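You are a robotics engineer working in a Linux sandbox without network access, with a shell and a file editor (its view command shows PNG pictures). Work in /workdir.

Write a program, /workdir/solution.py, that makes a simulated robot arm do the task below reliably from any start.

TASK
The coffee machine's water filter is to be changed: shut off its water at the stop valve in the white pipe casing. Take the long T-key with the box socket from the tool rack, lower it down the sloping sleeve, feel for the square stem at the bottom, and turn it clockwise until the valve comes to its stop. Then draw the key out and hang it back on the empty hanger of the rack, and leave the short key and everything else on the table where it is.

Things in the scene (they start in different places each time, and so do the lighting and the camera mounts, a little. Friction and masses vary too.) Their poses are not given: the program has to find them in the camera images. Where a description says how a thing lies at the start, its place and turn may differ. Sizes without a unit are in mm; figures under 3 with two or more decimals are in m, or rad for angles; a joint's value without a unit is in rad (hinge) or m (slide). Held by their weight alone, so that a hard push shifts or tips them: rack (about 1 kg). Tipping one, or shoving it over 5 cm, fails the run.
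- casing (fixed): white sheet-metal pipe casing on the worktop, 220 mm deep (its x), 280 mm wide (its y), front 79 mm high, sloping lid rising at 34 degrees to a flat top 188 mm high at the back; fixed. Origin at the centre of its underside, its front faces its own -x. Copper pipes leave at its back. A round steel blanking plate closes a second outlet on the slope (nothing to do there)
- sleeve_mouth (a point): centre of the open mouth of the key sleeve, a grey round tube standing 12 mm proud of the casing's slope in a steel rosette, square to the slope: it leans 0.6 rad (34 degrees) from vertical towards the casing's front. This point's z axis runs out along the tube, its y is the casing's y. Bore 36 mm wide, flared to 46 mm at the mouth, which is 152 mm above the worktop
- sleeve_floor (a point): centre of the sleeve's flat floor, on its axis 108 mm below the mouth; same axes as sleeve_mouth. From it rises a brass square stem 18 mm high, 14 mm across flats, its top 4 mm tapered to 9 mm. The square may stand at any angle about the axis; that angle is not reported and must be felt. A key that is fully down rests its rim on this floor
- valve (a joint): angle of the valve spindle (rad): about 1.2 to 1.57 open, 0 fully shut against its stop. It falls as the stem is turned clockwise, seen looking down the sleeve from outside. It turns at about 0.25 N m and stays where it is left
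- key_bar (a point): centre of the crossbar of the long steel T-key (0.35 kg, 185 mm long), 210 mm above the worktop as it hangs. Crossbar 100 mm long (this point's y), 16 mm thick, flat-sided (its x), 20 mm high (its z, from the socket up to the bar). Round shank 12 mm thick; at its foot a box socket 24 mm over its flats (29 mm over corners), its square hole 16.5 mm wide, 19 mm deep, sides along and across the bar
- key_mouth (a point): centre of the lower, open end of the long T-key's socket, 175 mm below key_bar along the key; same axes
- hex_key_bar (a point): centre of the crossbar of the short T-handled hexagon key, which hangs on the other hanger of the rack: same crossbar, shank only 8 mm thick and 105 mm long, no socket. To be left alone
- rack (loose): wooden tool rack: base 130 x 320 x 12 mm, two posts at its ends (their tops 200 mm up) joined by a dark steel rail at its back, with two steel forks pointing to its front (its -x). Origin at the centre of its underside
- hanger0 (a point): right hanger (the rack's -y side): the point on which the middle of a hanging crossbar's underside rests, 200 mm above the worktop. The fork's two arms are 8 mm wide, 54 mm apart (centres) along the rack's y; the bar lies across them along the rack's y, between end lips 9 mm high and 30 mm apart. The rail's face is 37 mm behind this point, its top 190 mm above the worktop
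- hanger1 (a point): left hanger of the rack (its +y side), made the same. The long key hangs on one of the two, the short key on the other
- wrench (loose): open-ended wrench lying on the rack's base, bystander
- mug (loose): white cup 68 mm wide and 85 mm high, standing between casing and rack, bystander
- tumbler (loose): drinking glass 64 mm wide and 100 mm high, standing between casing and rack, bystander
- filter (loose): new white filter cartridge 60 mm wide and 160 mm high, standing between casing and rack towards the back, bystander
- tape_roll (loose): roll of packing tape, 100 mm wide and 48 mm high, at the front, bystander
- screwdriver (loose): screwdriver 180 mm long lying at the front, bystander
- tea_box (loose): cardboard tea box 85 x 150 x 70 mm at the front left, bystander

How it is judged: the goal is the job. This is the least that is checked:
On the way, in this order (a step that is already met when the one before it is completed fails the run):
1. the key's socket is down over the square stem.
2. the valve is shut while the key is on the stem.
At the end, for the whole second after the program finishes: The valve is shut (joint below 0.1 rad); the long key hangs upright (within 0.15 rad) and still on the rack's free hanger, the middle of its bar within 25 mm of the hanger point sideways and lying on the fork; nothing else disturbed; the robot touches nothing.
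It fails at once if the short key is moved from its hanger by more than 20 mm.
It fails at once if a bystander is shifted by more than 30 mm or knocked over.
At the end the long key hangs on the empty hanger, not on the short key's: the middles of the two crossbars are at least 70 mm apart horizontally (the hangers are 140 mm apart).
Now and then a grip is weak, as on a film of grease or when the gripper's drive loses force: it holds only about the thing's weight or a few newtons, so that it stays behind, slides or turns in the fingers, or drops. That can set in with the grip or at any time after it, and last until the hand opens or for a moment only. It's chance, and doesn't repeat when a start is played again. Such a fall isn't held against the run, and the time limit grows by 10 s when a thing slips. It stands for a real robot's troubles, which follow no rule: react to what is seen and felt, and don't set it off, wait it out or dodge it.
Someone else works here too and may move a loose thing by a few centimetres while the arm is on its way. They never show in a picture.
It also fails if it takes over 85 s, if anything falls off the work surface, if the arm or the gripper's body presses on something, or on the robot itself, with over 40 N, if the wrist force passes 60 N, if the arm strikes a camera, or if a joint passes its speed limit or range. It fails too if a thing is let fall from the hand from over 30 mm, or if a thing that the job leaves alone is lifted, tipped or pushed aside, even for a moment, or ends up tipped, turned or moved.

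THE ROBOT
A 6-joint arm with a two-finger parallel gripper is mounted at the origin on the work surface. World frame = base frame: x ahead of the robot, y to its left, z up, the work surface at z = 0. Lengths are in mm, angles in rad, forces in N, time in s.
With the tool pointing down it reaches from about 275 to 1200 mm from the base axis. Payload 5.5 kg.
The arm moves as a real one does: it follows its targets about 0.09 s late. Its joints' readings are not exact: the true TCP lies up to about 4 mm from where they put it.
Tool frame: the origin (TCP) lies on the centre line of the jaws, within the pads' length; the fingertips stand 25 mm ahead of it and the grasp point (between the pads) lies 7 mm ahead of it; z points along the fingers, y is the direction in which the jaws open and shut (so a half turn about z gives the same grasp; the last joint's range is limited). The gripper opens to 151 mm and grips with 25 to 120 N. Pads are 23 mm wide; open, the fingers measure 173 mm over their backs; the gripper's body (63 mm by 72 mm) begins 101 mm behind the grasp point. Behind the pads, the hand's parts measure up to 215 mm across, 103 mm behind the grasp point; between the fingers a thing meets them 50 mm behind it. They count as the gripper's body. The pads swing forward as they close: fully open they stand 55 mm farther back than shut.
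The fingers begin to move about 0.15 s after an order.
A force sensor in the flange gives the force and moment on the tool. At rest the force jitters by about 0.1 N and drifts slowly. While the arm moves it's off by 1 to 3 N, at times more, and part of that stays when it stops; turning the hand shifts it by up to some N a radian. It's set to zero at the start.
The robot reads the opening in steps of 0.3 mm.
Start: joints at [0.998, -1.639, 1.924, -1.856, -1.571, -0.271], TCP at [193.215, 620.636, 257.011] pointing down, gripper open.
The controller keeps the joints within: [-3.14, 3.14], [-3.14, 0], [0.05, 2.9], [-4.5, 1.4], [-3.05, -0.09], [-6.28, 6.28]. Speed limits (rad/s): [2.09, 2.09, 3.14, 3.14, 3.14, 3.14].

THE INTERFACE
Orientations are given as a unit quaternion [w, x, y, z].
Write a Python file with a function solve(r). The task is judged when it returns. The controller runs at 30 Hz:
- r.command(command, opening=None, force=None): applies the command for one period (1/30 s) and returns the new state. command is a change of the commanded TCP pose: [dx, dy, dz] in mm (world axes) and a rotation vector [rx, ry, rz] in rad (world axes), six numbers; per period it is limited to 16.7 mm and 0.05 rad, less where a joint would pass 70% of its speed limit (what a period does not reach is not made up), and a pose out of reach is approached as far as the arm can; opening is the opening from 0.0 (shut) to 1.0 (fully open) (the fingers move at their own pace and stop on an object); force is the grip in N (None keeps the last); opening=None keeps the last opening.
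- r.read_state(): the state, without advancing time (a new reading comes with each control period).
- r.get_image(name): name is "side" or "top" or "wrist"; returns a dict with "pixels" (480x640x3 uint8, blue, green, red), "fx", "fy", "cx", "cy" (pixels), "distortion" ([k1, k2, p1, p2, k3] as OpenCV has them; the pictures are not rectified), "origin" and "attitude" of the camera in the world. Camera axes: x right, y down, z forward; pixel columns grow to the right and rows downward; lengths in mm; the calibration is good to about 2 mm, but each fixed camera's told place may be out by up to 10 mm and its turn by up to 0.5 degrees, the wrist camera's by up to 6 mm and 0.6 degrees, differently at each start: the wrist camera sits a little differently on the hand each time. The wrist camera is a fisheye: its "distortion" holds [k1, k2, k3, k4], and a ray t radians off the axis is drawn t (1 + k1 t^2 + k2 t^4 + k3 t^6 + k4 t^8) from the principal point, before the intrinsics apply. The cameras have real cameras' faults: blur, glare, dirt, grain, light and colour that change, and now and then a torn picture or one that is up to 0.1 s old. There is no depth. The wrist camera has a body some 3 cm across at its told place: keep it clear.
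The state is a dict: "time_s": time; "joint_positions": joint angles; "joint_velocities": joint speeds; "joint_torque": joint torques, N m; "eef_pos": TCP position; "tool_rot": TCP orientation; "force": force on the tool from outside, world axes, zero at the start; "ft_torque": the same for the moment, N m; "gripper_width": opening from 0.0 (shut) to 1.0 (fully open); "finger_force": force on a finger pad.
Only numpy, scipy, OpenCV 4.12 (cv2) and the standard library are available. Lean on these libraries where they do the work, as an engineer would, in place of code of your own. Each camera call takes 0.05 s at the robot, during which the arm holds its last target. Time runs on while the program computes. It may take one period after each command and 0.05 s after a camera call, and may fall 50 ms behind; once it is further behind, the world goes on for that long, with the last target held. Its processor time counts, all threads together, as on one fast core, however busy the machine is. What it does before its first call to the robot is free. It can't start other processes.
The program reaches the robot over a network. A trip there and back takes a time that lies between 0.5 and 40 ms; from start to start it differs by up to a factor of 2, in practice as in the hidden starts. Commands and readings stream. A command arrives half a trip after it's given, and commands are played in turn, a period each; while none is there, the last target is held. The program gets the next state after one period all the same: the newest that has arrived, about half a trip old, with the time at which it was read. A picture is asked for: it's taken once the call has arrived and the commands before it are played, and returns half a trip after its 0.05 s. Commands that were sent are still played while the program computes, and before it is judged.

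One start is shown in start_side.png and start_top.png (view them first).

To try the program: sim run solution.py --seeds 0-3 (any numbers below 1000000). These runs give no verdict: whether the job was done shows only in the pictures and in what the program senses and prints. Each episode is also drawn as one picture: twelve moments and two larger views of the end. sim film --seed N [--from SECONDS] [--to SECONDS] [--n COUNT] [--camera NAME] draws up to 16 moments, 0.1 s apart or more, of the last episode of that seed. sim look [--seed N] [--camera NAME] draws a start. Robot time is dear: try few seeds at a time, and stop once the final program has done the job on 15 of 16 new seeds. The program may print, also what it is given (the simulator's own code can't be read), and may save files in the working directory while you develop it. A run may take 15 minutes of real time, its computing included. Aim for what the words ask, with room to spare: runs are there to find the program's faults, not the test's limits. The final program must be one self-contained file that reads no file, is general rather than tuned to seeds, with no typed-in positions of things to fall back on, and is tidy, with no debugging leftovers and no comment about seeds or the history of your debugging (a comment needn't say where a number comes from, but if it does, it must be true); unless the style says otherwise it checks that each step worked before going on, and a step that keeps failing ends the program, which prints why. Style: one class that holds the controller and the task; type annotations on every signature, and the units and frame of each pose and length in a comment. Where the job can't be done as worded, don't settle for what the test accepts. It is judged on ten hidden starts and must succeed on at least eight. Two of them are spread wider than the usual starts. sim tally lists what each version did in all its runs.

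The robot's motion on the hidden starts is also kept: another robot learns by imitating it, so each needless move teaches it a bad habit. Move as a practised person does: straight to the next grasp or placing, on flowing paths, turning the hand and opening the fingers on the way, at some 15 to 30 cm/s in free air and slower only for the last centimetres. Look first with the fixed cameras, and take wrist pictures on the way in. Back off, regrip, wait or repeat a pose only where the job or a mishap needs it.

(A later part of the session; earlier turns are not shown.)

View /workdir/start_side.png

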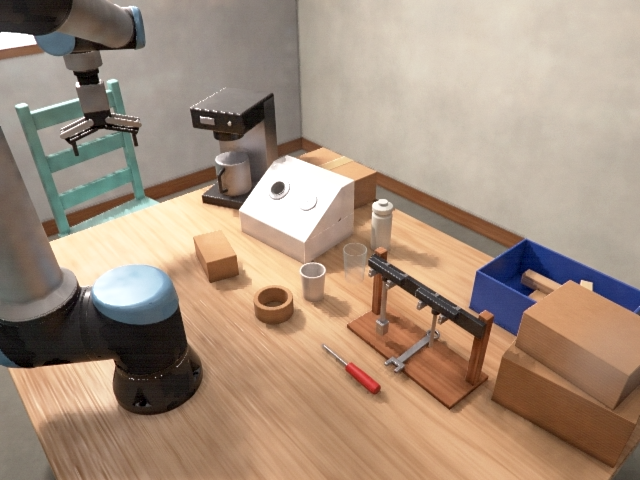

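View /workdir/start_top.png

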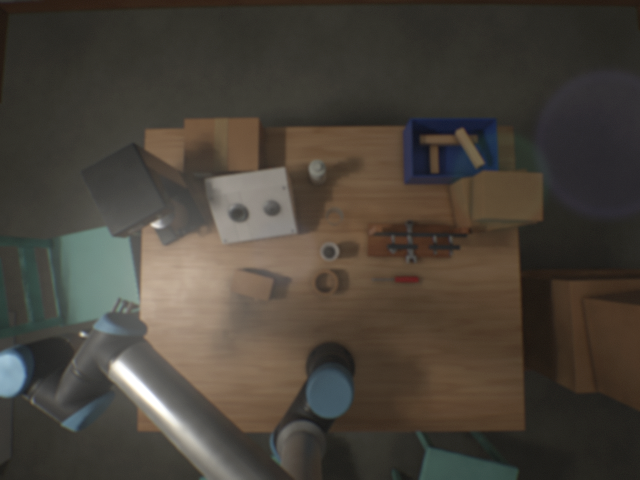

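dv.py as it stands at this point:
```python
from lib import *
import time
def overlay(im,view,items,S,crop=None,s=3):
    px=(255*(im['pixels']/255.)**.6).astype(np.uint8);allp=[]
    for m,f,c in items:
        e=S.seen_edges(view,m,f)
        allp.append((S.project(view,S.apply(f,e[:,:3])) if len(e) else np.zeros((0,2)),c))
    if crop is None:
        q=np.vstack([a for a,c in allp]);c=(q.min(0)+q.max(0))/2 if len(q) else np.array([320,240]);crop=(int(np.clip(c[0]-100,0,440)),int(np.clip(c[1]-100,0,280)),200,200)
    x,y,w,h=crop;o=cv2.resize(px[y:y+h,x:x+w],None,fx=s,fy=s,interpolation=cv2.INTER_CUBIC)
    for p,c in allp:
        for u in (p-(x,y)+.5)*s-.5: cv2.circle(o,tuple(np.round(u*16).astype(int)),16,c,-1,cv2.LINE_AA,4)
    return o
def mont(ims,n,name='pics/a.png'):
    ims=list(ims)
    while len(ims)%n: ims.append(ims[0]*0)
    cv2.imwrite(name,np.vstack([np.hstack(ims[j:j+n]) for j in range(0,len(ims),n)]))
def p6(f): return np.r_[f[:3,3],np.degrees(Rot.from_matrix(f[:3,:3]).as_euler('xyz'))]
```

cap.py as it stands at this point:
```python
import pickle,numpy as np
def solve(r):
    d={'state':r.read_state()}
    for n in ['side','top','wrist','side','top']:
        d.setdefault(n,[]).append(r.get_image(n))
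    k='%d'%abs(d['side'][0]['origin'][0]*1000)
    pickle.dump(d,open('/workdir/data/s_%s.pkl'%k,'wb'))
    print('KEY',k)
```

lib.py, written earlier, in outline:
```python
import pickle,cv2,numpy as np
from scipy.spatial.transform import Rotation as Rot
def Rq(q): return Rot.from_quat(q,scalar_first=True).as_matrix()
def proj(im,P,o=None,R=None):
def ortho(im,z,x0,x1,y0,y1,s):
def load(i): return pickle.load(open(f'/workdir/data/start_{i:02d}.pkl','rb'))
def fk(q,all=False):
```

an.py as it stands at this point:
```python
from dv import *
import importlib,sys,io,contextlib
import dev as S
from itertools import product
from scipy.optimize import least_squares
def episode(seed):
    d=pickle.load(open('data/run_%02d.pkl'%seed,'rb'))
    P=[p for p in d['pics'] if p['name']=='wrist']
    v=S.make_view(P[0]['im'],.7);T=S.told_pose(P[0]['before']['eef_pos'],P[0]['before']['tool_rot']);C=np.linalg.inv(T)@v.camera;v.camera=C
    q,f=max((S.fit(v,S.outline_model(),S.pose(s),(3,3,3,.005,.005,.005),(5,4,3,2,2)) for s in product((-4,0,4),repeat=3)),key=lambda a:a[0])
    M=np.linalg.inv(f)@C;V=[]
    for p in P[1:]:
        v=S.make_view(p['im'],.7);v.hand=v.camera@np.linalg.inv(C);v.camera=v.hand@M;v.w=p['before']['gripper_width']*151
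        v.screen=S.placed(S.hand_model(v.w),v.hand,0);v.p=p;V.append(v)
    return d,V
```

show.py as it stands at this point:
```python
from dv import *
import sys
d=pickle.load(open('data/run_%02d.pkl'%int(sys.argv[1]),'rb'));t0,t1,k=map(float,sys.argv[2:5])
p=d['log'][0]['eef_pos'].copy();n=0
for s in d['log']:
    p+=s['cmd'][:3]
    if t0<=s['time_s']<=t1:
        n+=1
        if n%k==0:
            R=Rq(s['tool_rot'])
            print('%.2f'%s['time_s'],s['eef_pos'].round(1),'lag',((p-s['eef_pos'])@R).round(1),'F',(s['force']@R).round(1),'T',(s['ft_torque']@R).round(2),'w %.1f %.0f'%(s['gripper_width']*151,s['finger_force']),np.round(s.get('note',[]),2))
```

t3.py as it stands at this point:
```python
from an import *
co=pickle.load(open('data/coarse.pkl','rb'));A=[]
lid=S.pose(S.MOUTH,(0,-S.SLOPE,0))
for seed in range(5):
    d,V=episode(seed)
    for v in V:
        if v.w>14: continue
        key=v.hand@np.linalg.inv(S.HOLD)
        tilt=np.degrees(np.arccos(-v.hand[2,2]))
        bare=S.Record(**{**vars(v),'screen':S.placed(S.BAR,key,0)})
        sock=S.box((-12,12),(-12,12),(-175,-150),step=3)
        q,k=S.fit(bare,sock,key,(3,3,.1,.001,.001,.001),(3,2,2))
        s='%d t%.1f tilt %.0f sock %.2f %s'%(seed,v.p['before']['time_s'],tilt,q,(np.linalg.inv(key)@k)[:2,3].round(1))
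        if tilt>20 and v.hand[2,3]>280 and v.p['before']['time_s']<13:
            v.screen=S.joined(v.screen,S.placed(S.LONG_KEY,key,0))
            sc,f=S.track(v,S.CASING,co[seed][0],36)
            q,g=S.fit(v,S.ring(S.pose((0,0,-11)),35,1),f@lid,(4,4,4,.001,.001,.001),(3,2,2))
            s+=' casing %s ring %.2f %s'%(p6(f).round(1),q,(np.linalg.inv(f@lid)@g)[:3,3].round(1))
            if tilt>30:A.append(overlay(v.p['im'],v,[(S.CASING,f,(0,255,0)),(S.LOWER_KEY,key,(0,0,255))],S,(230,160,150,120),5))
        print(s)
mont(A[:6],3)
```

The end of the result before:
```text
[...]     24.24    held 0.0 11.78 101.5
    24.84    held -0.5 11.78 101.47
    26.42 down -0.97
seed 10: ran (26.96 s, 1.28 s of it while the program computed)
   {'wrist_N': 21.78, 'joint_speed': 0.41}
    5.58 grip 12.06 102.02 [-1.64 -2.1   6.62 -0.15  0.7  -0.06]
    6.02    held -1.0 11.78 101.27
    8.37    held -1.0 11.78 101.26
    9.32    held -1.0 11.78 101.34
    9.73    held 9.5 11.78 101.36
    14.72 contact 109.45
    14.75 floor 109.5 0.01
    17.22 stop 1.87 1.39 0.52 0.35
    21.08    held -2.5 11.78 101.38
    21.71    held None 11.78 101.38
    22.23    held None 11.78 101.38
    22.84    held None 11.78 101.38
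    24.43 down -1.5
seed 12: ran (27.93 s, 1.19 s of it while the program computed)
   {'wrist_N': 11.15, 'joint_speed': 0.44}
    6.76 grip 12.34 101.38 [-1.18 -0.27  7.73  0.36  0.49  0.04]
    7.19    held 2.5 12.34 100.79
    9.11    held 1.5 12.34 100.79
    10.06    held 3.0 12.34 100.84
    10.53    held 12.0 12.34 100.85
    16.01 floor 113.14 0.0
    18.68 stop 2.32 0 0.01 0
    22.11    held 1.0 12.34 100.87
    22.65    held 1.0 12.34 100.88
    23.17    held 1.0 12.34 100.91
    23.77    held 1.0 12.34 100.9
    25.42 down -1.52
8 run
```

```bash
cd /workdir; cat > plot.py <<'E'
from dv import *
import sys
rows=[]
for seed in map(int,sys.argv[1:]):
    d=pickle.load(open('data/run_%02d.pkl'%seed,'rb'));L=[s for s in d['log'] if 'note' in s and s['note'][0]>70]
    im=np.full((300,950,3),255,np.uint8)
    if L:
        N=np.array([s['note'] for s in L]);t=np.array([s['time_s'] for s in L]);t0=t[0];x=(t-t0)*min(110,940/(t[-1]-t0+.01))
        for y in range(0,300,50): cv2.line(im,(0,y),(950,y),(150,150,150) if y==200 else (225,225,225))
        for v,c in (((N[:,0]-90)*5,(0,0,0)),(N[:,1]*50,(0,160,0)),(N[:,4]*5,(0,0,255)),(N[:,5]*250,(255,0,0)),(N[:,2]*10,(200,200,0)),(N[:,3]*10,(200,0,200)),(np.hypot(N[:,6],N[:,7])*-20,(0,150,255))):
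            cv2.polylines(im,[np.c_[x,200-v].astype(np.int32)],False,c,1,cv2.LINE_AA)
        cv2.putText(im,'seed %d t0 %.1f'%(seed,t0),(5,15),0,.5,(0,0,0))
    rows.append(im)
mont(rows,2)
E
python3 plot.py 0 5 6 7 8 9 10 12; grep -A22 "seed 12: ran\|seed 6: ran\|seed 5: ran" run.log | grep "casing\|seed\|survey"; grep "casing" run.log | tail -24
```

View /workdir/pics/a.png

```text
seed 5: ran (27.09 s, 1.2 s of it while the program computed)
    0.00 survey 0.8 [-4.67 -1.41 -4.95] [ 543.1  -196.29] [569.85 230.1 ] [0.25 0.12]
    9.53 casing 0.81 [524.54 274.28 155.13] 15.05 hand [433.44  69.26 401.42]
seed 6: ran (26.13 s, 1.29 s of it while the program computed)
    0.00 survey 0.93 [-0.75 -1.81  2.37] [613.68 235.76] [ 568.86 -251.58] [-0.09  0.31]
    8.33 casing 0.52 [ 552.05 -190.06  152.31] -18.04 hand [476.35  -9.92 399.92]
seed 12: ran (27.93 s, 1.19 s of it while the program computed)
    0.00 survey 0.82 [-2.81  0.18  1.71] [ 562.25 -141.64] [578.93 238.88] [0.27 0.2 ]
    9.11 casing 0.75 [552.94 285.99 153.59] -7.49 hand [446.86 149.03 401.27]
    7.65 casing 0.61 [ 507.27 -104.01  151.84] -10.62 hand [452.64  75.87 405.7 ]
    8.66 casing 0.56 [509.66 -98.66 152.11] -10.63 hand [390.52 -81.5  347.44]
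    9.07 casing 0.62 [510.06 -99.01 151.28] -10.63 hand [397.34 -82.07 320.8 ]
    9.53 casing 0.81 [524.54 274.28 155.13] 15.05 hand [433.44  69.26 401.42]
    10.52 casing 0.74 [523.92 271.34 150.41] 15.26 hand [409.18 243.41 345.84]
    11.00 casing 0.74 [524.95 271.43 150.25] 15.24 hand [416.69 244.21 319.88]
    8.33 casing 0.52 [ 552.05 -190.06  152.31] -18.04 hand [476.35  -9.92 399.92]
    9.28 casing 0.68 [ 555.   -188.44  150.94] -17.58 hand [ 438.52 -152.89  343.12]
    9.68 casing 0.65 [ 555.24 -188.5   150.4 ] -17.44 hand [ 445.47 -154.88  320.39]
    10.92 casing 0.76 [549.82 323.86 154.4 ] -6.18 hand [452.23 177.7  397.85]
    11.89 casing 0.73 [552.55 321.68 148.95] -6.43 hand [432.24 336.57 349.35]
    12.40 casing 0.7 [552.24 321.87 149.11] -6.25 hand [439.41 335.25 319.62]
    8.10 casing 0.71 [ 495.88 -238.5   153.06] -17.22 hand [395.38 -52.7  403.87]
    9.05 casing 0.69 [ 499.42 -235.89  151.68] -17.86 hand [ 380.36 -202.26  350.52]
    9.53 casing 0.69 [ 500.23 -236.25  150.45] -17.93 hand [ 386.78 -203.66  324.62]
    9.89 casing 0.73 [570.52 324.52 154.34] 6.43 hand [485.87 145.11 400.71]
    10.87 casing 0.72 [571.69 323.01 151.27] 6.38 hand [451.83 311.21 344.97]
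    11.30 casing 0.73 [572.14 322.86 150.59] 6.32 hand [459.54 311.51 320.55]
    8.37 casing 0.67 [ 602.94 -212.84  150.68] -7.81 hand [492.5 -45.3 398.6]
    9.32 casing 0.77 [ 605.05 -210.52  150.15] -8.37 hand [ 484.68 -196.4   341.41]
    9.73 casing 0.75 [ 605.35 -210.96  149.49] -8.29 hand [ 490.86 -196.77  320.03]
    9.11 casing 0.75 [552.94 285.99 153.59] -7.49 hand [446.86 149.03 401.27]
    10.06 casing 0.75 [554.62 284.16 149.95] -7.09 hand [435.78 301.45 348.8 ]
    10.53 casing 0.73 [554.74 284.2  149.65] -6.91 hand [443.02 299.56 318.95]
```

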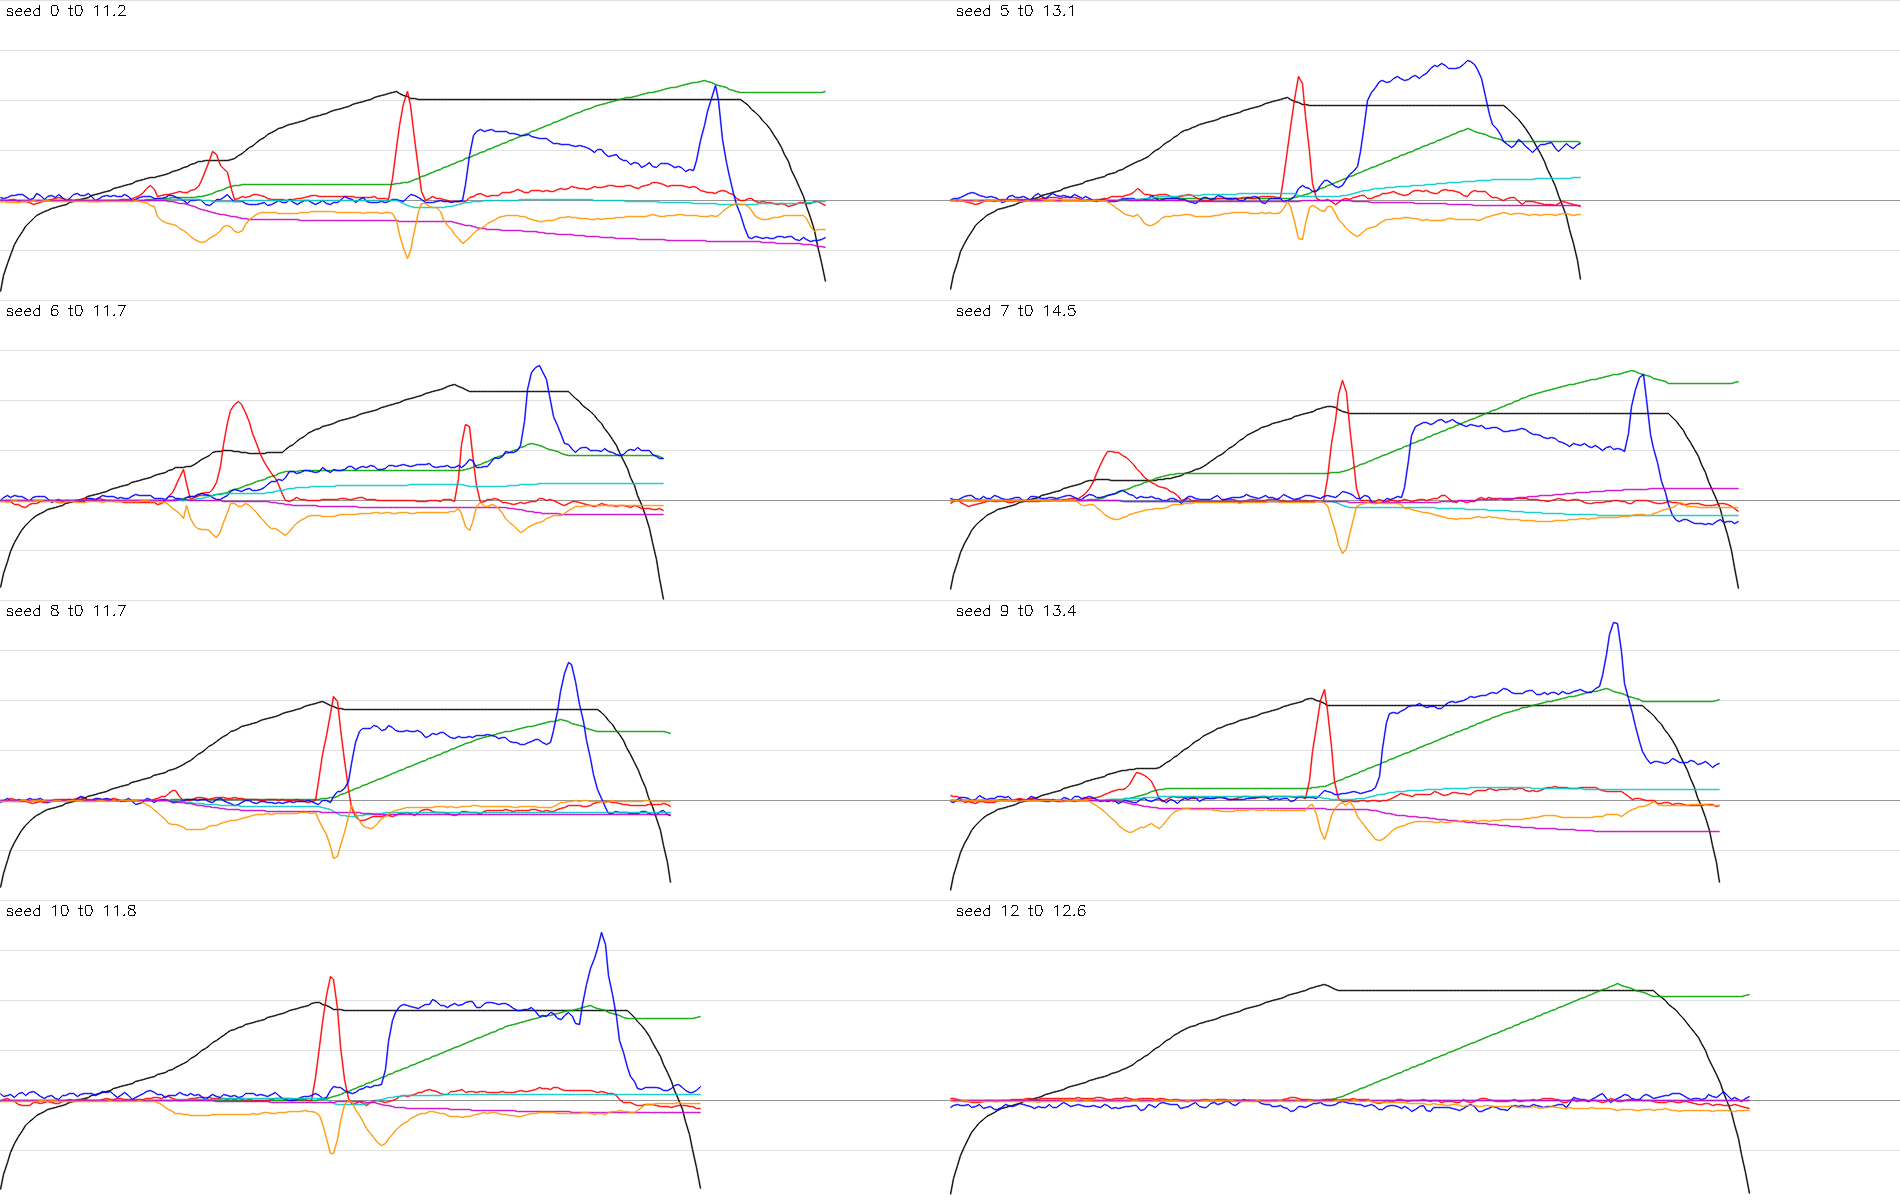

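```bash
cd /workdir; grep "seed.*ran\|vote" all.log | tail -64; python3 - <<'E'
from dv import *
d=pickle.load(open('data/run_12.pkl','rb'))
mont([p['im']['pixels'] for p in d['pics'] if p['name']=='wrist'][1:4],3)
E
```

View /workdir/pics/a.png

```text
seed 2: ran (35.29 s, 1.06 s of it while the program computed)
    0.00 vote [-0.13  0.18]
    2.36 vote [0.03 0.47]
    2.81 vote [-0.01  0.53]
    3.39 vote [0.   0.33]
seed 0: ran (26.01 s, 1.08 s of it while the program computed)
    0.00 vote [0.1  0.09]
    2.59 vote [0.33 0.  ]
    3.33 vote [0.23 0.01]
    3.91 vote [0.35 0.16]
seed 1: ran (27.36 s, 1.1 s of it while the program computed)
    0.00 vote [-0.14  0.33]
    4.92 vote [0.   0.12]
seed 3: ran (32.07 s, 1.14 s of it while the program computed)
    0.00 vote [ 0.23 -0.05]
    4.33 vote [0. 0.]
    5.05 vote [0.   0.03]
    5.60 vote [ 0.39 -0.04]
seed 4: ran (40.94 s, 1.12 s of it while the program computed)
    0.00 vote [-0.07  0.22]
    2.72 vote [0.   0.38]
    3.01 vote [0.   0.39]
    3.59 vote [0.   0.43]
seed 0: ran (26.25 s, 1.21 s of it while the program computed)
    0.00 vote [0.09 0.1 ]
    2.72 vote [0.32 0.02]
    3.46 vote [0.2  0.01]
    4.00 vote [0.37 0.15]
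seed 5: ran (27.09 s, 1.2 s of it while the program computed)
    0.00 vote [0.25 0.12]
    3.74 vote [ 0.47 -0.13]
    4.42 vote [ 0.17 -0.02]
    5.00 vote [0.38 0.22]
seed 6: ran (26.13 s, 1.29 s of it while the program computed)
    0.00 vote [-0.09  0.31]
    2.73 vote [0.04 0.28]
    3.11 vote [0.02 0.38]
    3.68 vote [0.   0.28]
seed 7: ran (30.56 s, 1.41 s of it while the program computed)
    0.00 vote [0.17 0.07]
    4.39 vote [0.   0.05]
    5.08 vote [0.34 0.08]
    5.62 vote [0.39 0.11]
seed 8: ran (25.54 s, 1.22 s of it while the program computed)
    0.00 vote [0.16 0.11]
    2.58 vote [0.35 0.04]
    3.29 vote [0.36 0.04]
    3.84 vote [0.4  0.14]
seed 9: ran (28.92 s, 1.14 s of it while the program computed)
    0.00 vote [0.03 0.11]
    4.31 vote [0.   0.34]
    4.51 vote [0.   0.34]
    5.08 vote [0.   0.37]
seed 10: ran (26.96 s, 1.28 s of it while the program computed)
    0.00 vote [-0.05  0.14]
    2.69 vote [0.15 0.26]
    2.98 vote [0.2  0.26]
    3.56 vote [0.   0.32]
seed 12: ran (27.93 s, 1.19 s of it while the program computed)
    0.00 vote [0.27 0.2 ]
    3.90 vote [0.   0.22]
    4.14 vote [0.   0.11]
    4.72 vote [0.   0.21]
```

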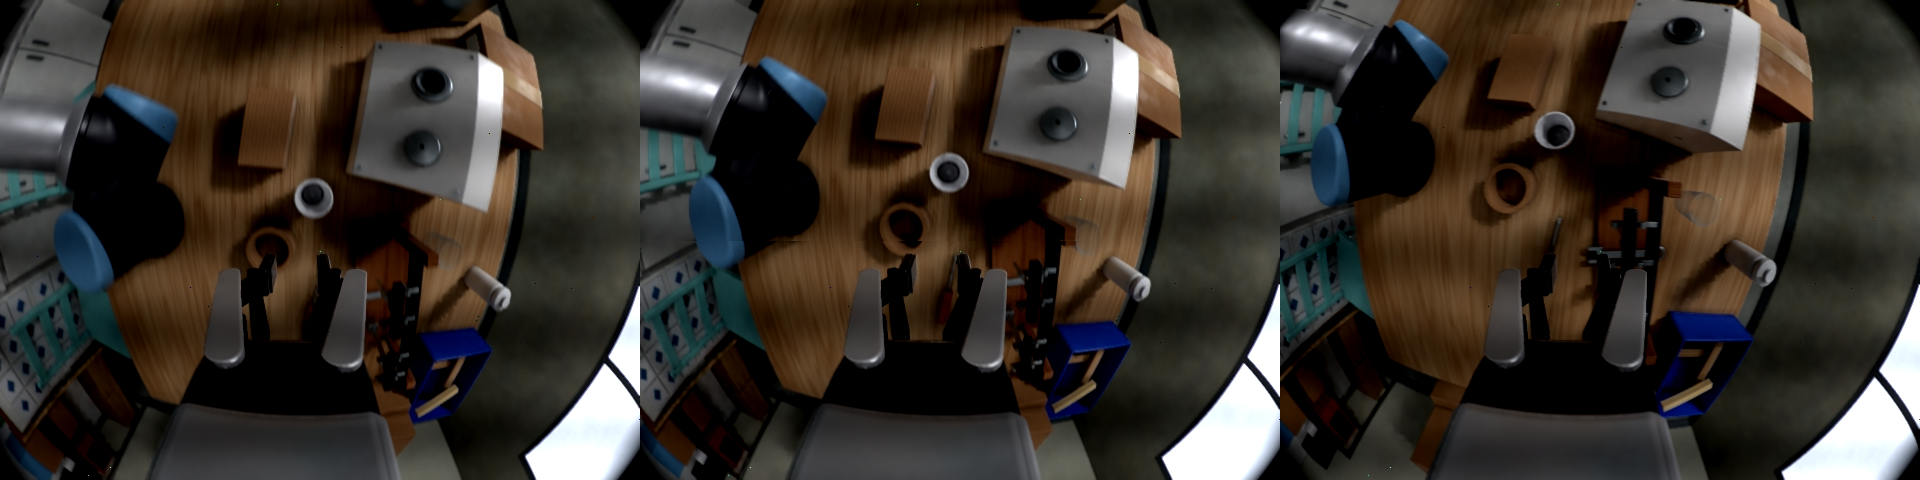

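```bash
cd /workdir; sim run cap.py --seeds 24-47 > cap.log; python3 -c "
from lib import *
getlog('cap.log','start')"; cat > t7.py <<'E'
from an import *
A=[];res={}
for i in range(48):
    d=load(i);t=time.process_time();top=S.make_view(d['top'][0],.8);side=S.make_view(d['side'][0],.8)
    c=S.locate((top,side),S.CASING);side.screen=S.placed(S.CASING,c[1],0);r=S.locate((top,side),S.FULL_RACK,c[0])
    res[i]=(c[0],r[0],c[1],r[1])
    z=np.zeros((1,2));sr=[S.shift_scores(v,S.FULL_RACK,f,z)[0] for v,f in zip((top,side),r)];side.screen=S.NOTHING;sc=[S.shift_scores(v,S.CASING,f,z)[0] for v,f in zip((top,side),c)]
    m=S.apply(c[0],S.MOUTH);w=m+580*(c[0]@S.pose(turn=(0,-.6,0)))[:3,2]
    print(i,'%.2f'%(time.process_time()-t),np.round(sc,2),p6(c[0])[[0,1,5]].round(),np.round(sr,2),p6(r[0])[[0,1,5]].round(),(r[0]-r[1])[:3,3].round(),'wrist r',np.hypot(*w[:2]).round())
    u=S.project(side,S.apply(r[1],np.array([[-33,0,90.]])))[0].astype(int)
    o=overlay(d['side'][0],side,[(S.Record(edges=S.ring(S.pose(h-(0,0,175)),1,1).edges[:1],solids=S.NOTHING.solids),r[1],(0,255,0)) for h in S.HANGING],S,(u[0]-40,u[1]-45,80,100),3)
    cv2.putText(o,str(i),(3,20),0,.7,(0,255,255),2);A.append(o)
mont(A,10);pickle.dump(res,open('data/coarse.pkl','wb'))
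E
OPENBLAS_NUM_THREADS=1 python3 t7.py
```

View /workdir/pics/a.png

```text
0 1.19 [0.74 0.54] [ 535. -156.  -11.] [0.08 0.33] [564. 183.  -3.] [0. 0. 0.] wrist r 203.0
1 1.16 [0.62 0.59] [516. 190.  12.] [0.42 0.45] [ 573. -262.  -29.] [-2. 26.  1.] wrist r 230.0
2 1.26 [0.75 0.54] [ 583. -262.   -9.] [0.3  0.32] [534. 190. -29.] [ -2. -10.  -1.] wrist r 288.0
3 1.33 [0.65 0.6 ] [568. 153. -26.] [0.36 0.5 ] [ 564. -266.   14.] [-1. -4.  5.] wrist r 444.0
4 1.43 [0.7  0.59] [ 619. -248.   -9.] [0.31 0.36] [561. 205.  11.] [2. 3. 1.] wrist r 310.0
5 1.26 [0.61 0.42] [570. 230.  15.] [0.34 0.44] [ 543. -196.  -28.] [-6. -5. -0.] wrist r 286.0
6 1.13 [0.63 0.65] [ 569. -252.  -17.] [0.4  0.39] [614. 236.  -3.] [-12. -13.  -2.] wrist r 268.0
7 1.18 [0.7 0.3] [573. 271.  -6.] [0.4  0.48] [ 572. -271.  -13.] [  2. -11.   1.] wrist r 424.0
8 1.24 [0.68 0.52] [ 512. -301.  -18.] [0.43 0.34] [516. 209.  -7.] [ 9. 15. -1.] wrist r 241.0
9 1.22 [0.57 0.49] [620. 280.   8.] [0.34 0.49] [ 627. -257.   10.] [19. -2.  5.] wrist r 384.0
10 1.18 [0.71 0.58] [ 627. -267.   -8.] [0.28 0.33] [579. 286.  16.] [ -2. -16.   2.] wrist r 328.0
11 1.10 [0.59 0.52] [ 509. -287.  -35.] [0.01 0.39] [454. 373.   9.] [0. 0. 0.] wrist r 247.0
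12 1.25 [0.62 0.56] [579. 239.  -6.] [0.33 0.46] [ 562. -142.    9.] [14.  2. -1.] wrist r 403.0
13 1.21 [0.64 0.6 ] [547. 254.  15.] [0.32 0.52] [ 633. -186.  -24.] [13.  4.  3.] wrist r 282.0
14 1.50 [0.68 0.59] [599. 264.   9.] [0.35 0.46] [ 571. -257.    7.] [-1.  8.  5.] wrist r 349.0
15 1.28 [0.73 0.54] [ 558. -256.   -7.] [0.29 0.35] [570. 150. -20.] [ 8.  8. -0.] wrist r 270.0
16 1.33 [0.64 0.52] [594. 213.  -3.] [0.37 0.46] [ 552. -305.   11.] [-13.  -5.  -1.] wrist r 377.0
17 1.32 [0.76 0.63] [ 608. -260.   -3.] [0.39 0.34] [556. 136. -21.] [-7.  6.  3.] wrist r 323.0
18 1.44 [0.54 0.38] [629. 258.  -9.] [0.25 0.47] [ 545. -264.  -15.] [-1. -2.  0.] wrist r 465.0
19 1.29 [0.7  0.46] [580. 273. -10.] [0.31 0.5 ] [ 590. -213.  -14.] [-0.  3.  0.] wrist r 453.0
20 1.37 [0.71 0.56] [582. 218.   1.] [0.35 0.47] [ 498. -253.    2.] [-4. -7.  5.] wrist r 348.0
21 1.23 [0.73 0.55] [ 624. -236.   -9.] [0.29 0.29] [558. 257. -31.] [21. 24.  2.] wrist r 309.0
22 1.33 [0.59 0.54] [586. 277.   4.] [0.38 0.45] [ 555. -246.   13.] [ 0. -4. -1.] wrist r 381.0
23 1.22 [0.68 0.53] [ 606. -249.   -9.] [0.33 0.34] [523. 289.  -9.] [19. -0.  3.] wrist r 299.0
24 1.21 [0.68 0.55] [589. 269.   1.] [0.34 0.43] [ 508. -159.  -16.] [-7. 17.  3.] wrist r 387.0
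25 1.35 [0.6  0.58] [ 557. -280.   -2.] [0.34 0.46] [533. 161.  10.] [-17. -12.  -2.] wrist r 298.0
26 1.40 [0.7  0.43] [ 575. -262.    4.] [0.29 0.39] [545. 259.   9.] [-8.  0. -2.] wrist r 328.0
27 1.16 [0.67 0.29] [631. 265.  -4.] [0.28 0.38] [ 621. -144.   -1.] [13.  1.  4.] wrist r 441.0
28 1.16 [0.7  0.47] [ 618. -216.  -10.] [0.39 0.38] [473. 255.  36.] [-1. 13.  4.] wrist r 300.0
29 1.13 [0.72 0.49] [ 556. -248.   -5.] [0.34 0.27] [555. 130. -30.] [ 5.  9. -2.] wrist r 270.0
30 1.36 [0.68 0.53] [ 562. -256.    2.] [0.31 0.43] [585. 177. -10.] [-10.  -7.   1.] wrist r 303.0
31 1.37 [0.69 0.04] [619. 226.   0.] [0.31 0.35] [ 613. -210.   -5.] [21.  8.  6.] wrist r 379.0
32 1.23 [0.68 0.55] [606. 295.  -4.] [0.4  0.48] [ 508. -260.   11.] [-5. 10. -2.] wrist r 449.0
33 1.24 [0.74 0.33] [598. 244.  -5.] [0.42 0.31] [ 558. -159.   17.] [5. 8. 4.] wrist r 415.0
34 1.12 [0.74 0.52] [ 548. -233.    4.] [0.38 0.34] [505. 272.  -0.] [-8. -4.  0.] wrist r 284.0
35 1.04 [0.77 0.51] [554. 175.  -3.] [0.35 0.44] [ 574. -164.    9.] [16. 10.  7.] wrist r 316.0
36 1.04 [0.69 0.59] [ 563. -260.   -2.] [0.33 0.4 ] [515. 160. -17.] [-1. -9.  1.] wrist r 293.0
37 1.08 [0.66 0.55] [549. 173.  18.] [0.39 0.45] [ 521. -188.  -26.] [ 8. -5.  2.] wrist r 227.0
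38 1.31 [0.72 0.54] [ 562. -234.   -6.] [0.37 0.39] [575. 123. -10.] [-6. -8. -1.] wrist r 263.0
39 1.22 [0.61 0.56] [599. 267.  -4.] [0.33 0.43] [ 583. -292.  -23.] [-3.  3.  4.] wrist r 420.0
40 1.31 [0.6 0.6] [592. 267. -10.] [0.29 0.45] [ 576. -139.    8.] [-28.  -9.  -3.] wrist r 455.0
41 1.16 [0.72 0.57] [ 620. -226.    8.] [0.3  0.35] [556. 221.  17.] [-9.  8.  1.] wrist r 347.0
42 1.17 [0.72 0.56] [ 615. -259.    5.] [0.34 0.41] [575. 186. -20.] [-10. -20.  -0.] wrist r 351.0
43 1.21 [0.74 0.55] [ 600. -274.    8.] [0.41 0.45] [509. 118.   2.] [-12.  14.   2.] wrist r 370.0
44 1.37 [0.65 0.52] [ 567. -263.   11.] [0.29 0.36] [498. 228.  -8.] [10.  8.  1.] wrist r 354.0
45 1.31 [0.74 0.59] [ 605. -255.    7.] [0.34 0.36] [605. 173. -11.] [ 17. -22.  -1.] wrist r 355.0
46 1.33 [0.73 0.57] [ 625. -277.    3.] [0.32 0.34] [530. 218.  -8.] [ -1. -17.  -2.] wrist r 366.0
47 1.15 [0.73 0.55] [ 619. -224.   -9.] [0.45 0.37] [636. 214.  26.] [10. 10.  1.] wrist r 304.0
```

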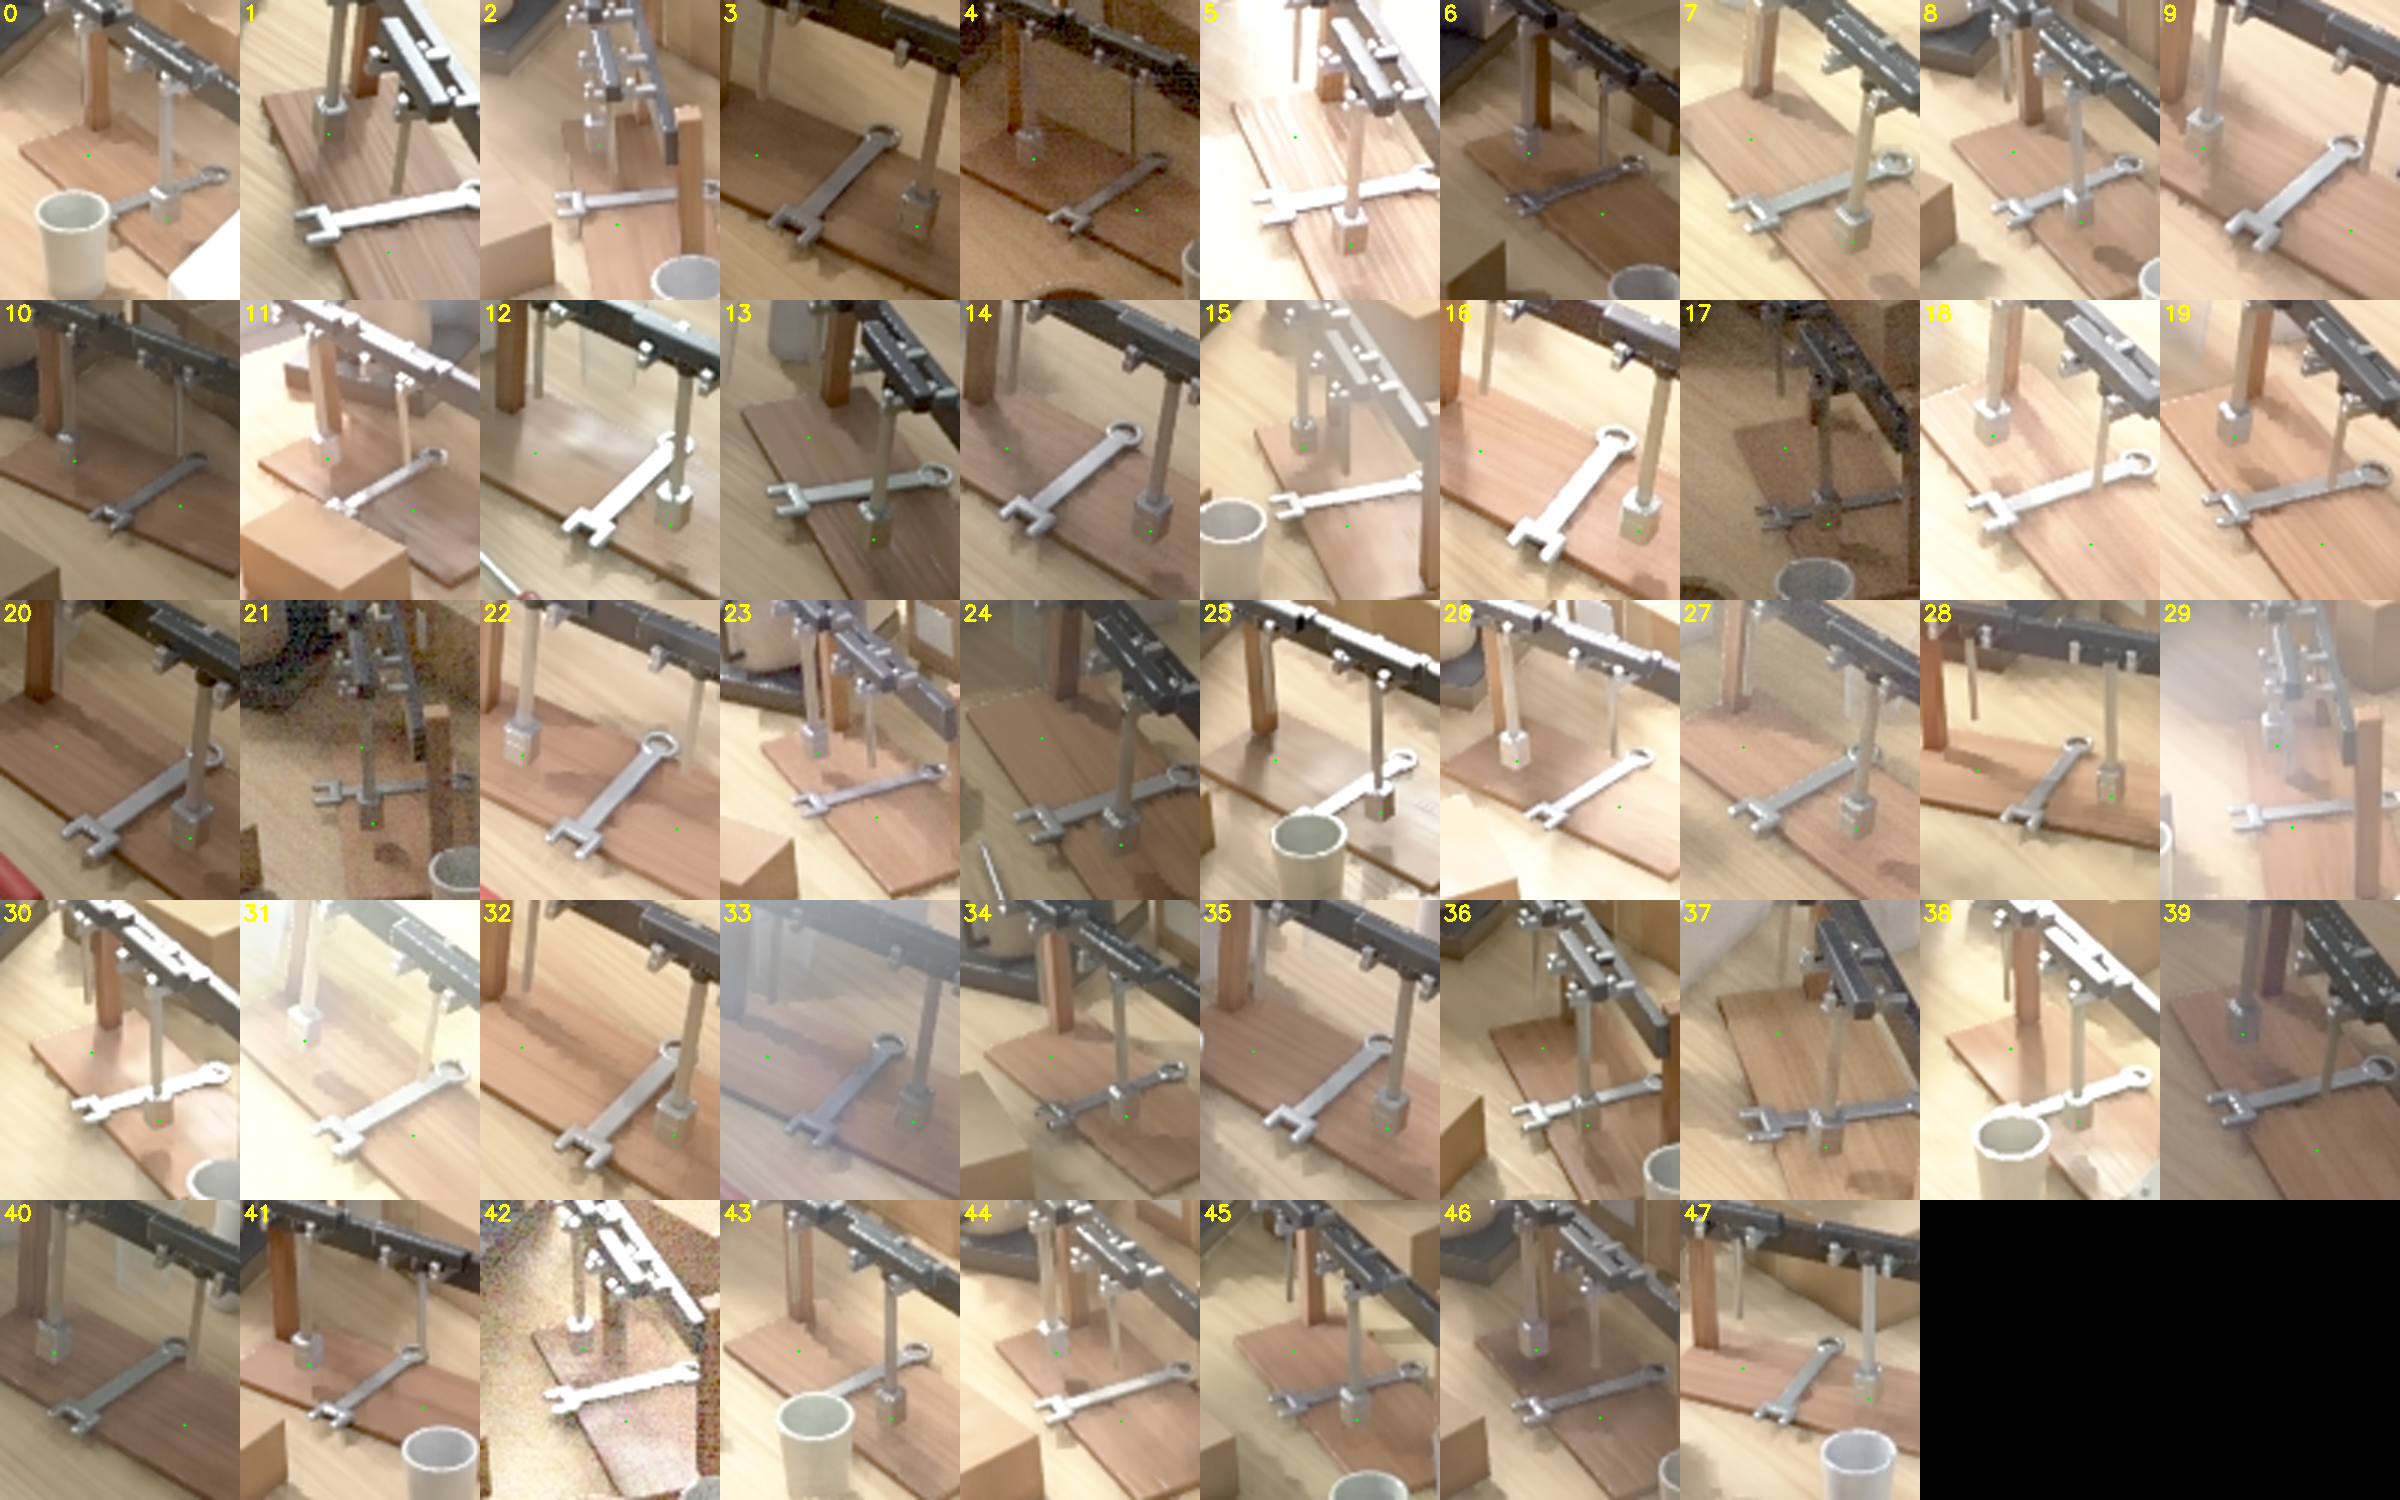

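```bash
cd /workdir; cat > t8.py <<'E'
from an import *
LAB=[0,1,1,0,1,0,1,0,0,1,1,1,0,0,0,1,0,0,1,1,0,0,1,1,0,0,1,0,0,1,0,1,0,0,0,0,0,0,0,1,1,1,1,0,1,0,1,0]
co=pickle.load(open('data/coarse.pkl','rb'))
SOCK=S.box((-11.5,11.5),(-11.5,11.5),(-175,-148),step=4)
core=np.array(list(product((-6,0,6),(-6,0,6),(-170,-164,-158,-152))),float)
def feat(v,rack):
    out=[];eye=S.apply(np.linalg.inv(rack),v.camera[:3,3]);sol=np.vstack([S.FULL_RACK.solids,v.screen.solids@rack])
    def red(P):
        ok=~S.hidden(sol,eye,P)
        if ok.sum()==0:return np.zeros(0),0
        px=S.project(v,S.apply(rack,P[ok])).astype(np.float32);c=cv2.remap(v.tone,px[None],None,cv2.INTER_LINEAR)[0]
        return c[:,2]-c[:,1],ok.mean()
    for h in S.HANGING:
        m=S.joined(SOCK,S.placed(S.FULL_RACK,S.pose(-h),0))
        e,f=S.search(v,m,rack@S.pose(h),(3,3),1,[0.])[0]
        a,vis=red(core+h)
        b,_=red(np.array([(x,y*np.sign(h[1]),12.5) for x in range(-55,56,10) for y in range(30,131,10)],float))
        out.append((e,(np.median(b)-np.median(a)) if vis>.6 and len(b)>10 else np.nan,np.median(b) if len(b) else np.nan))
    return np.array(out)
def pr(tag,o,l):
    print(tag,'long',o[l].round(2),'short',o[1-l].round(2))
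for i in range(48):
    d=load(i);side=S.make_view(d['side'][0],.8);side.screen=S.placed(S.CASING,co[i][2],0);pr(i,feat(side,co[i][3]),LAB[i])
for i in [0,1,2,3,4,5,6,7,8,9,10,12]:
    d,V=episode(i)
    for v in V[:3]:
        s,f=S.track(v,S.FULL_RACK,co[i][1],54);pr('w%d %.2f'%(i,s),feat(v,f),LAB[i])
E
python3 t8.py
```

```text
0 long [0.12 0.1  0.25] short [-0.02  0.    0.28]
1 long [0.24 0.06 0.21] short [-0.01 -0.    0.19]
2 long [0.28 0.08 0.24] short [-0.18  0.02  0.25]
3 long [0.26 0.06 0.3 ] short [-0.01  0.01  0.3 ]
4 long [0.34 0.1  0.41] short [ 0.09 -0.04  0.37]
5 long [ 0.3  -0.01  0.18] short [0.05 0.07 0.09]
6 long [0.15 0.1  0.31] short [0.05 0.01 0.33]
7 long [0.29 0.09 0.19] short [ 0.05 -0.01  0.19]
8 long [0.14 0.09 0.22] short [ 0.11 -0.01  0.22]
9 long [0.13 0.07 0.22] short [0.03 0.01 0.25]
10 long [0.07 0.1  0.26] short [0.02 0.01 0.27]
11 long [0.2  0.07 0.23] short [0.05 0.   0.19]
12 long [0.22 0.08 0.15] short [0.19 0.03 0.15]
13 long [0.18 0.11 0.25] short [ 0.08 -0.    0.23]
14 long [0.33 0.08 0.23] short [0.08 0.01 0.21]
15 long [0.24 0.02 0.17] short [ 0.04 -0.02  0.18]
16 long [0.27 0.14 0.27] short [ 0.05 -0.    0.26]
17 long [0.1  0.06 0.27] short [0.03 0.01 0.29]
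18 long [0.24 0.03 0.14] short [ 0.02 -0.    0.22]
19 long [0.22 0.15 0.27] short [ 0.05 -0.    0.29]
20 long [0.25 0.14 0.29] short [ 0.02 -0.01  0.29]
21 long [0.34 0.07 0.28] short [-0.07  0.04  0.26]
22 long [0.3  0.17 0.28] short [-0.04 -0.    0.28]
23 long [0.25 0.1  0.24] short [-0.05  0.    0.25]
24 long [0.16 0.17 0.3 ] short [0.04 0.   0.25]
25 long [ 0.34 -0.07  0.08] short [-0.08 -0.02  0.16]
26 long [0.38 0.1  0.2 ] short [ 0.06 -0.01  0.11]
27 long [0.23 0.14 0.24] short [ 0.04 -0.01  0.23]
28 long [0.31 0.11 0.25] short [-0.07 -0.02  0.27]
29 long [0.13 0.1  0.16] short [-0.21  0.15  0.23]
30 long [0.2  0.01 0.17] short [-0.01 -0.    0.2 ]
31 long [0.14 0.06 0.09] short [0.05 0.01 0.15]
32 long [0.27 0.13 0.29] short [-0.01  0.    0.29]
33 long [0.14 0.11 0.16] short [0.02 0.02 0.1 ]
34 long [0.08 0.11 0.25] short [ 0.06 -0.02  0.25]
35 long [0.23 0.14 0.26] short [ 0.03 -0.01  0.24]
36 long [0.09 0.1  0.24] short [-0.03 -0.03  0.27]
37 long [0.27 0.07 0.23] short [-0.01 -0.01  0.23]
38 long [0.13 0.06 0.14] short [ 0.07 -0.02  0.21]
39 long [0.23 0.16 0.23] short [0.04 0.   0.27]
40 long [0.28 0.15 0.21] short [-0.01  0.02  0.25]
41 long [0.22 0.15 0.27] short [ 0.03 -0.    0.3 ]
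42 long [0.21 0.06 0.18] short [-0.04 -0.03  0.13]
43 long [0.26 0.08 0.22] short [ 0.04 -0.01  0.22]
44 long [0.13 0.13 0.22] short [-0.01  0.01  0.23]
45 long [0.23 0.16 0.26] short [ 0.06 -0.01  0.26]
46 long [0.41 0.06 0.21] short [-0.03  0.02  0.22]
47 long [0.15 0.14 0.22] short [-0.08  0.    0.24]
w0 0.43 long [0.34 0.23 0.4 ] short [0.   0.02 0.42]
w0 0.44 long [0.37 0.32 0.4 ] short [-0.06  0.    0.41]
w0 0.47 long [0.4  0.31 0.4 ] short [ 0.23 -0.01  0.39]
w1 0.39 long [0.19 0.46 0.68] short [0.04 0.02 0.76]
w1 0.34 long [0.26 0.5  0.55] short [0.12 0.01 0.6 ]
w1 0.59 long [0.14 0.66 0.65] short [0.    nan 0.49]
w2 0.56 long [0.45 0.29 0.48] short [ 0.03 -0.01  0.46]
w2 0.49 long [0.44 0.35 0.52] short [-0.09  0.02  0.5 ]
w2 0.45 long [0.37  nan 0.5 ] short [ 0. nan nan]
w3 0.49 long [ 0. nan nan] short [0.    nan 0.62]
w3 0.44 long [0.    nan 0.54] short [-0.09 -0.05  0.53]
w3 0.56 long [0.42 0.42 0.62] short [ 0.08 -0.04  0.52]
w4 0.51 long [0.44 0.32 0.45] short [0.3 nan 0.4]
w4 0.54 long [0.46 0.31 0.44] short [0.    nan 0.39]
w4 0.51 long [0.48 0.31 0.38] short [0.  nan 0.2]
w5 0.48 long [0.52  nan 1.03] short [-0.04  0.07  0.95]
w5 0.40 long [0.28 0.34 0.92] short [-0.06  0.08  0.86]
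w5 0.53 long [0.41 0.53 0.88] short [0.09 0.02 0.79]
w6 0.42 long [0.44 0.29 0.42] short [-0.01 -0.02  0.46]
w6 0.46 long [0.48 0.36 0.48] short [-0.     nan  0.48]
w6 0.56 long [0.43 0.41 0.5 ] short [ 0. nan nan]
w7 0.52 long [0.    nan 0.33] short [ 0.02 -0.01  0.31]
w7 0.56 long [0.33 0.4  0.28] short [-0.09  0.01  0.28]
w7 0.53 long [0.5  0.42 0.28] short [0.25 0.01 0.26]
w8 0.48 long [0.35 0.28 0.49] short [ 0.04 -0.    0.49]
w8 0.50 long [0.5  0.41 0.51] short [-0.03 -0.01  0.49]
w8 0.63 long [0.51  nan 0.49] short [ 0.17 -0.01  0.46]
w9 0.61 long [0.46  nan 0.42] short [ 0. nan nan]
w9 0.59 long [0.38 0.35 0.4 ] short [ 0. nan nan]
w9 0.56 long [0.44 0.29 0.36] short [ 0. nan nan]
w10 0.43 long [0.42 0.38 0.49] short [ 0.14 -0.01  0.51]
w10 0.48 long [0.42 0.51 0.61] short [ 0.1  -0.02  0.66]
w10 0.53 long [0.37 0.52 0.63] short [0.  nan 0.7]
w12 0.53 long [ 0. nan nan] short [0.16  nan 0.79]
w12 0.44 long [ 0. nan nan] short [0.03 0.09 0.76]
w12 0.52 long [ 0. nan nan] short [0.24  nan 0.69]
```

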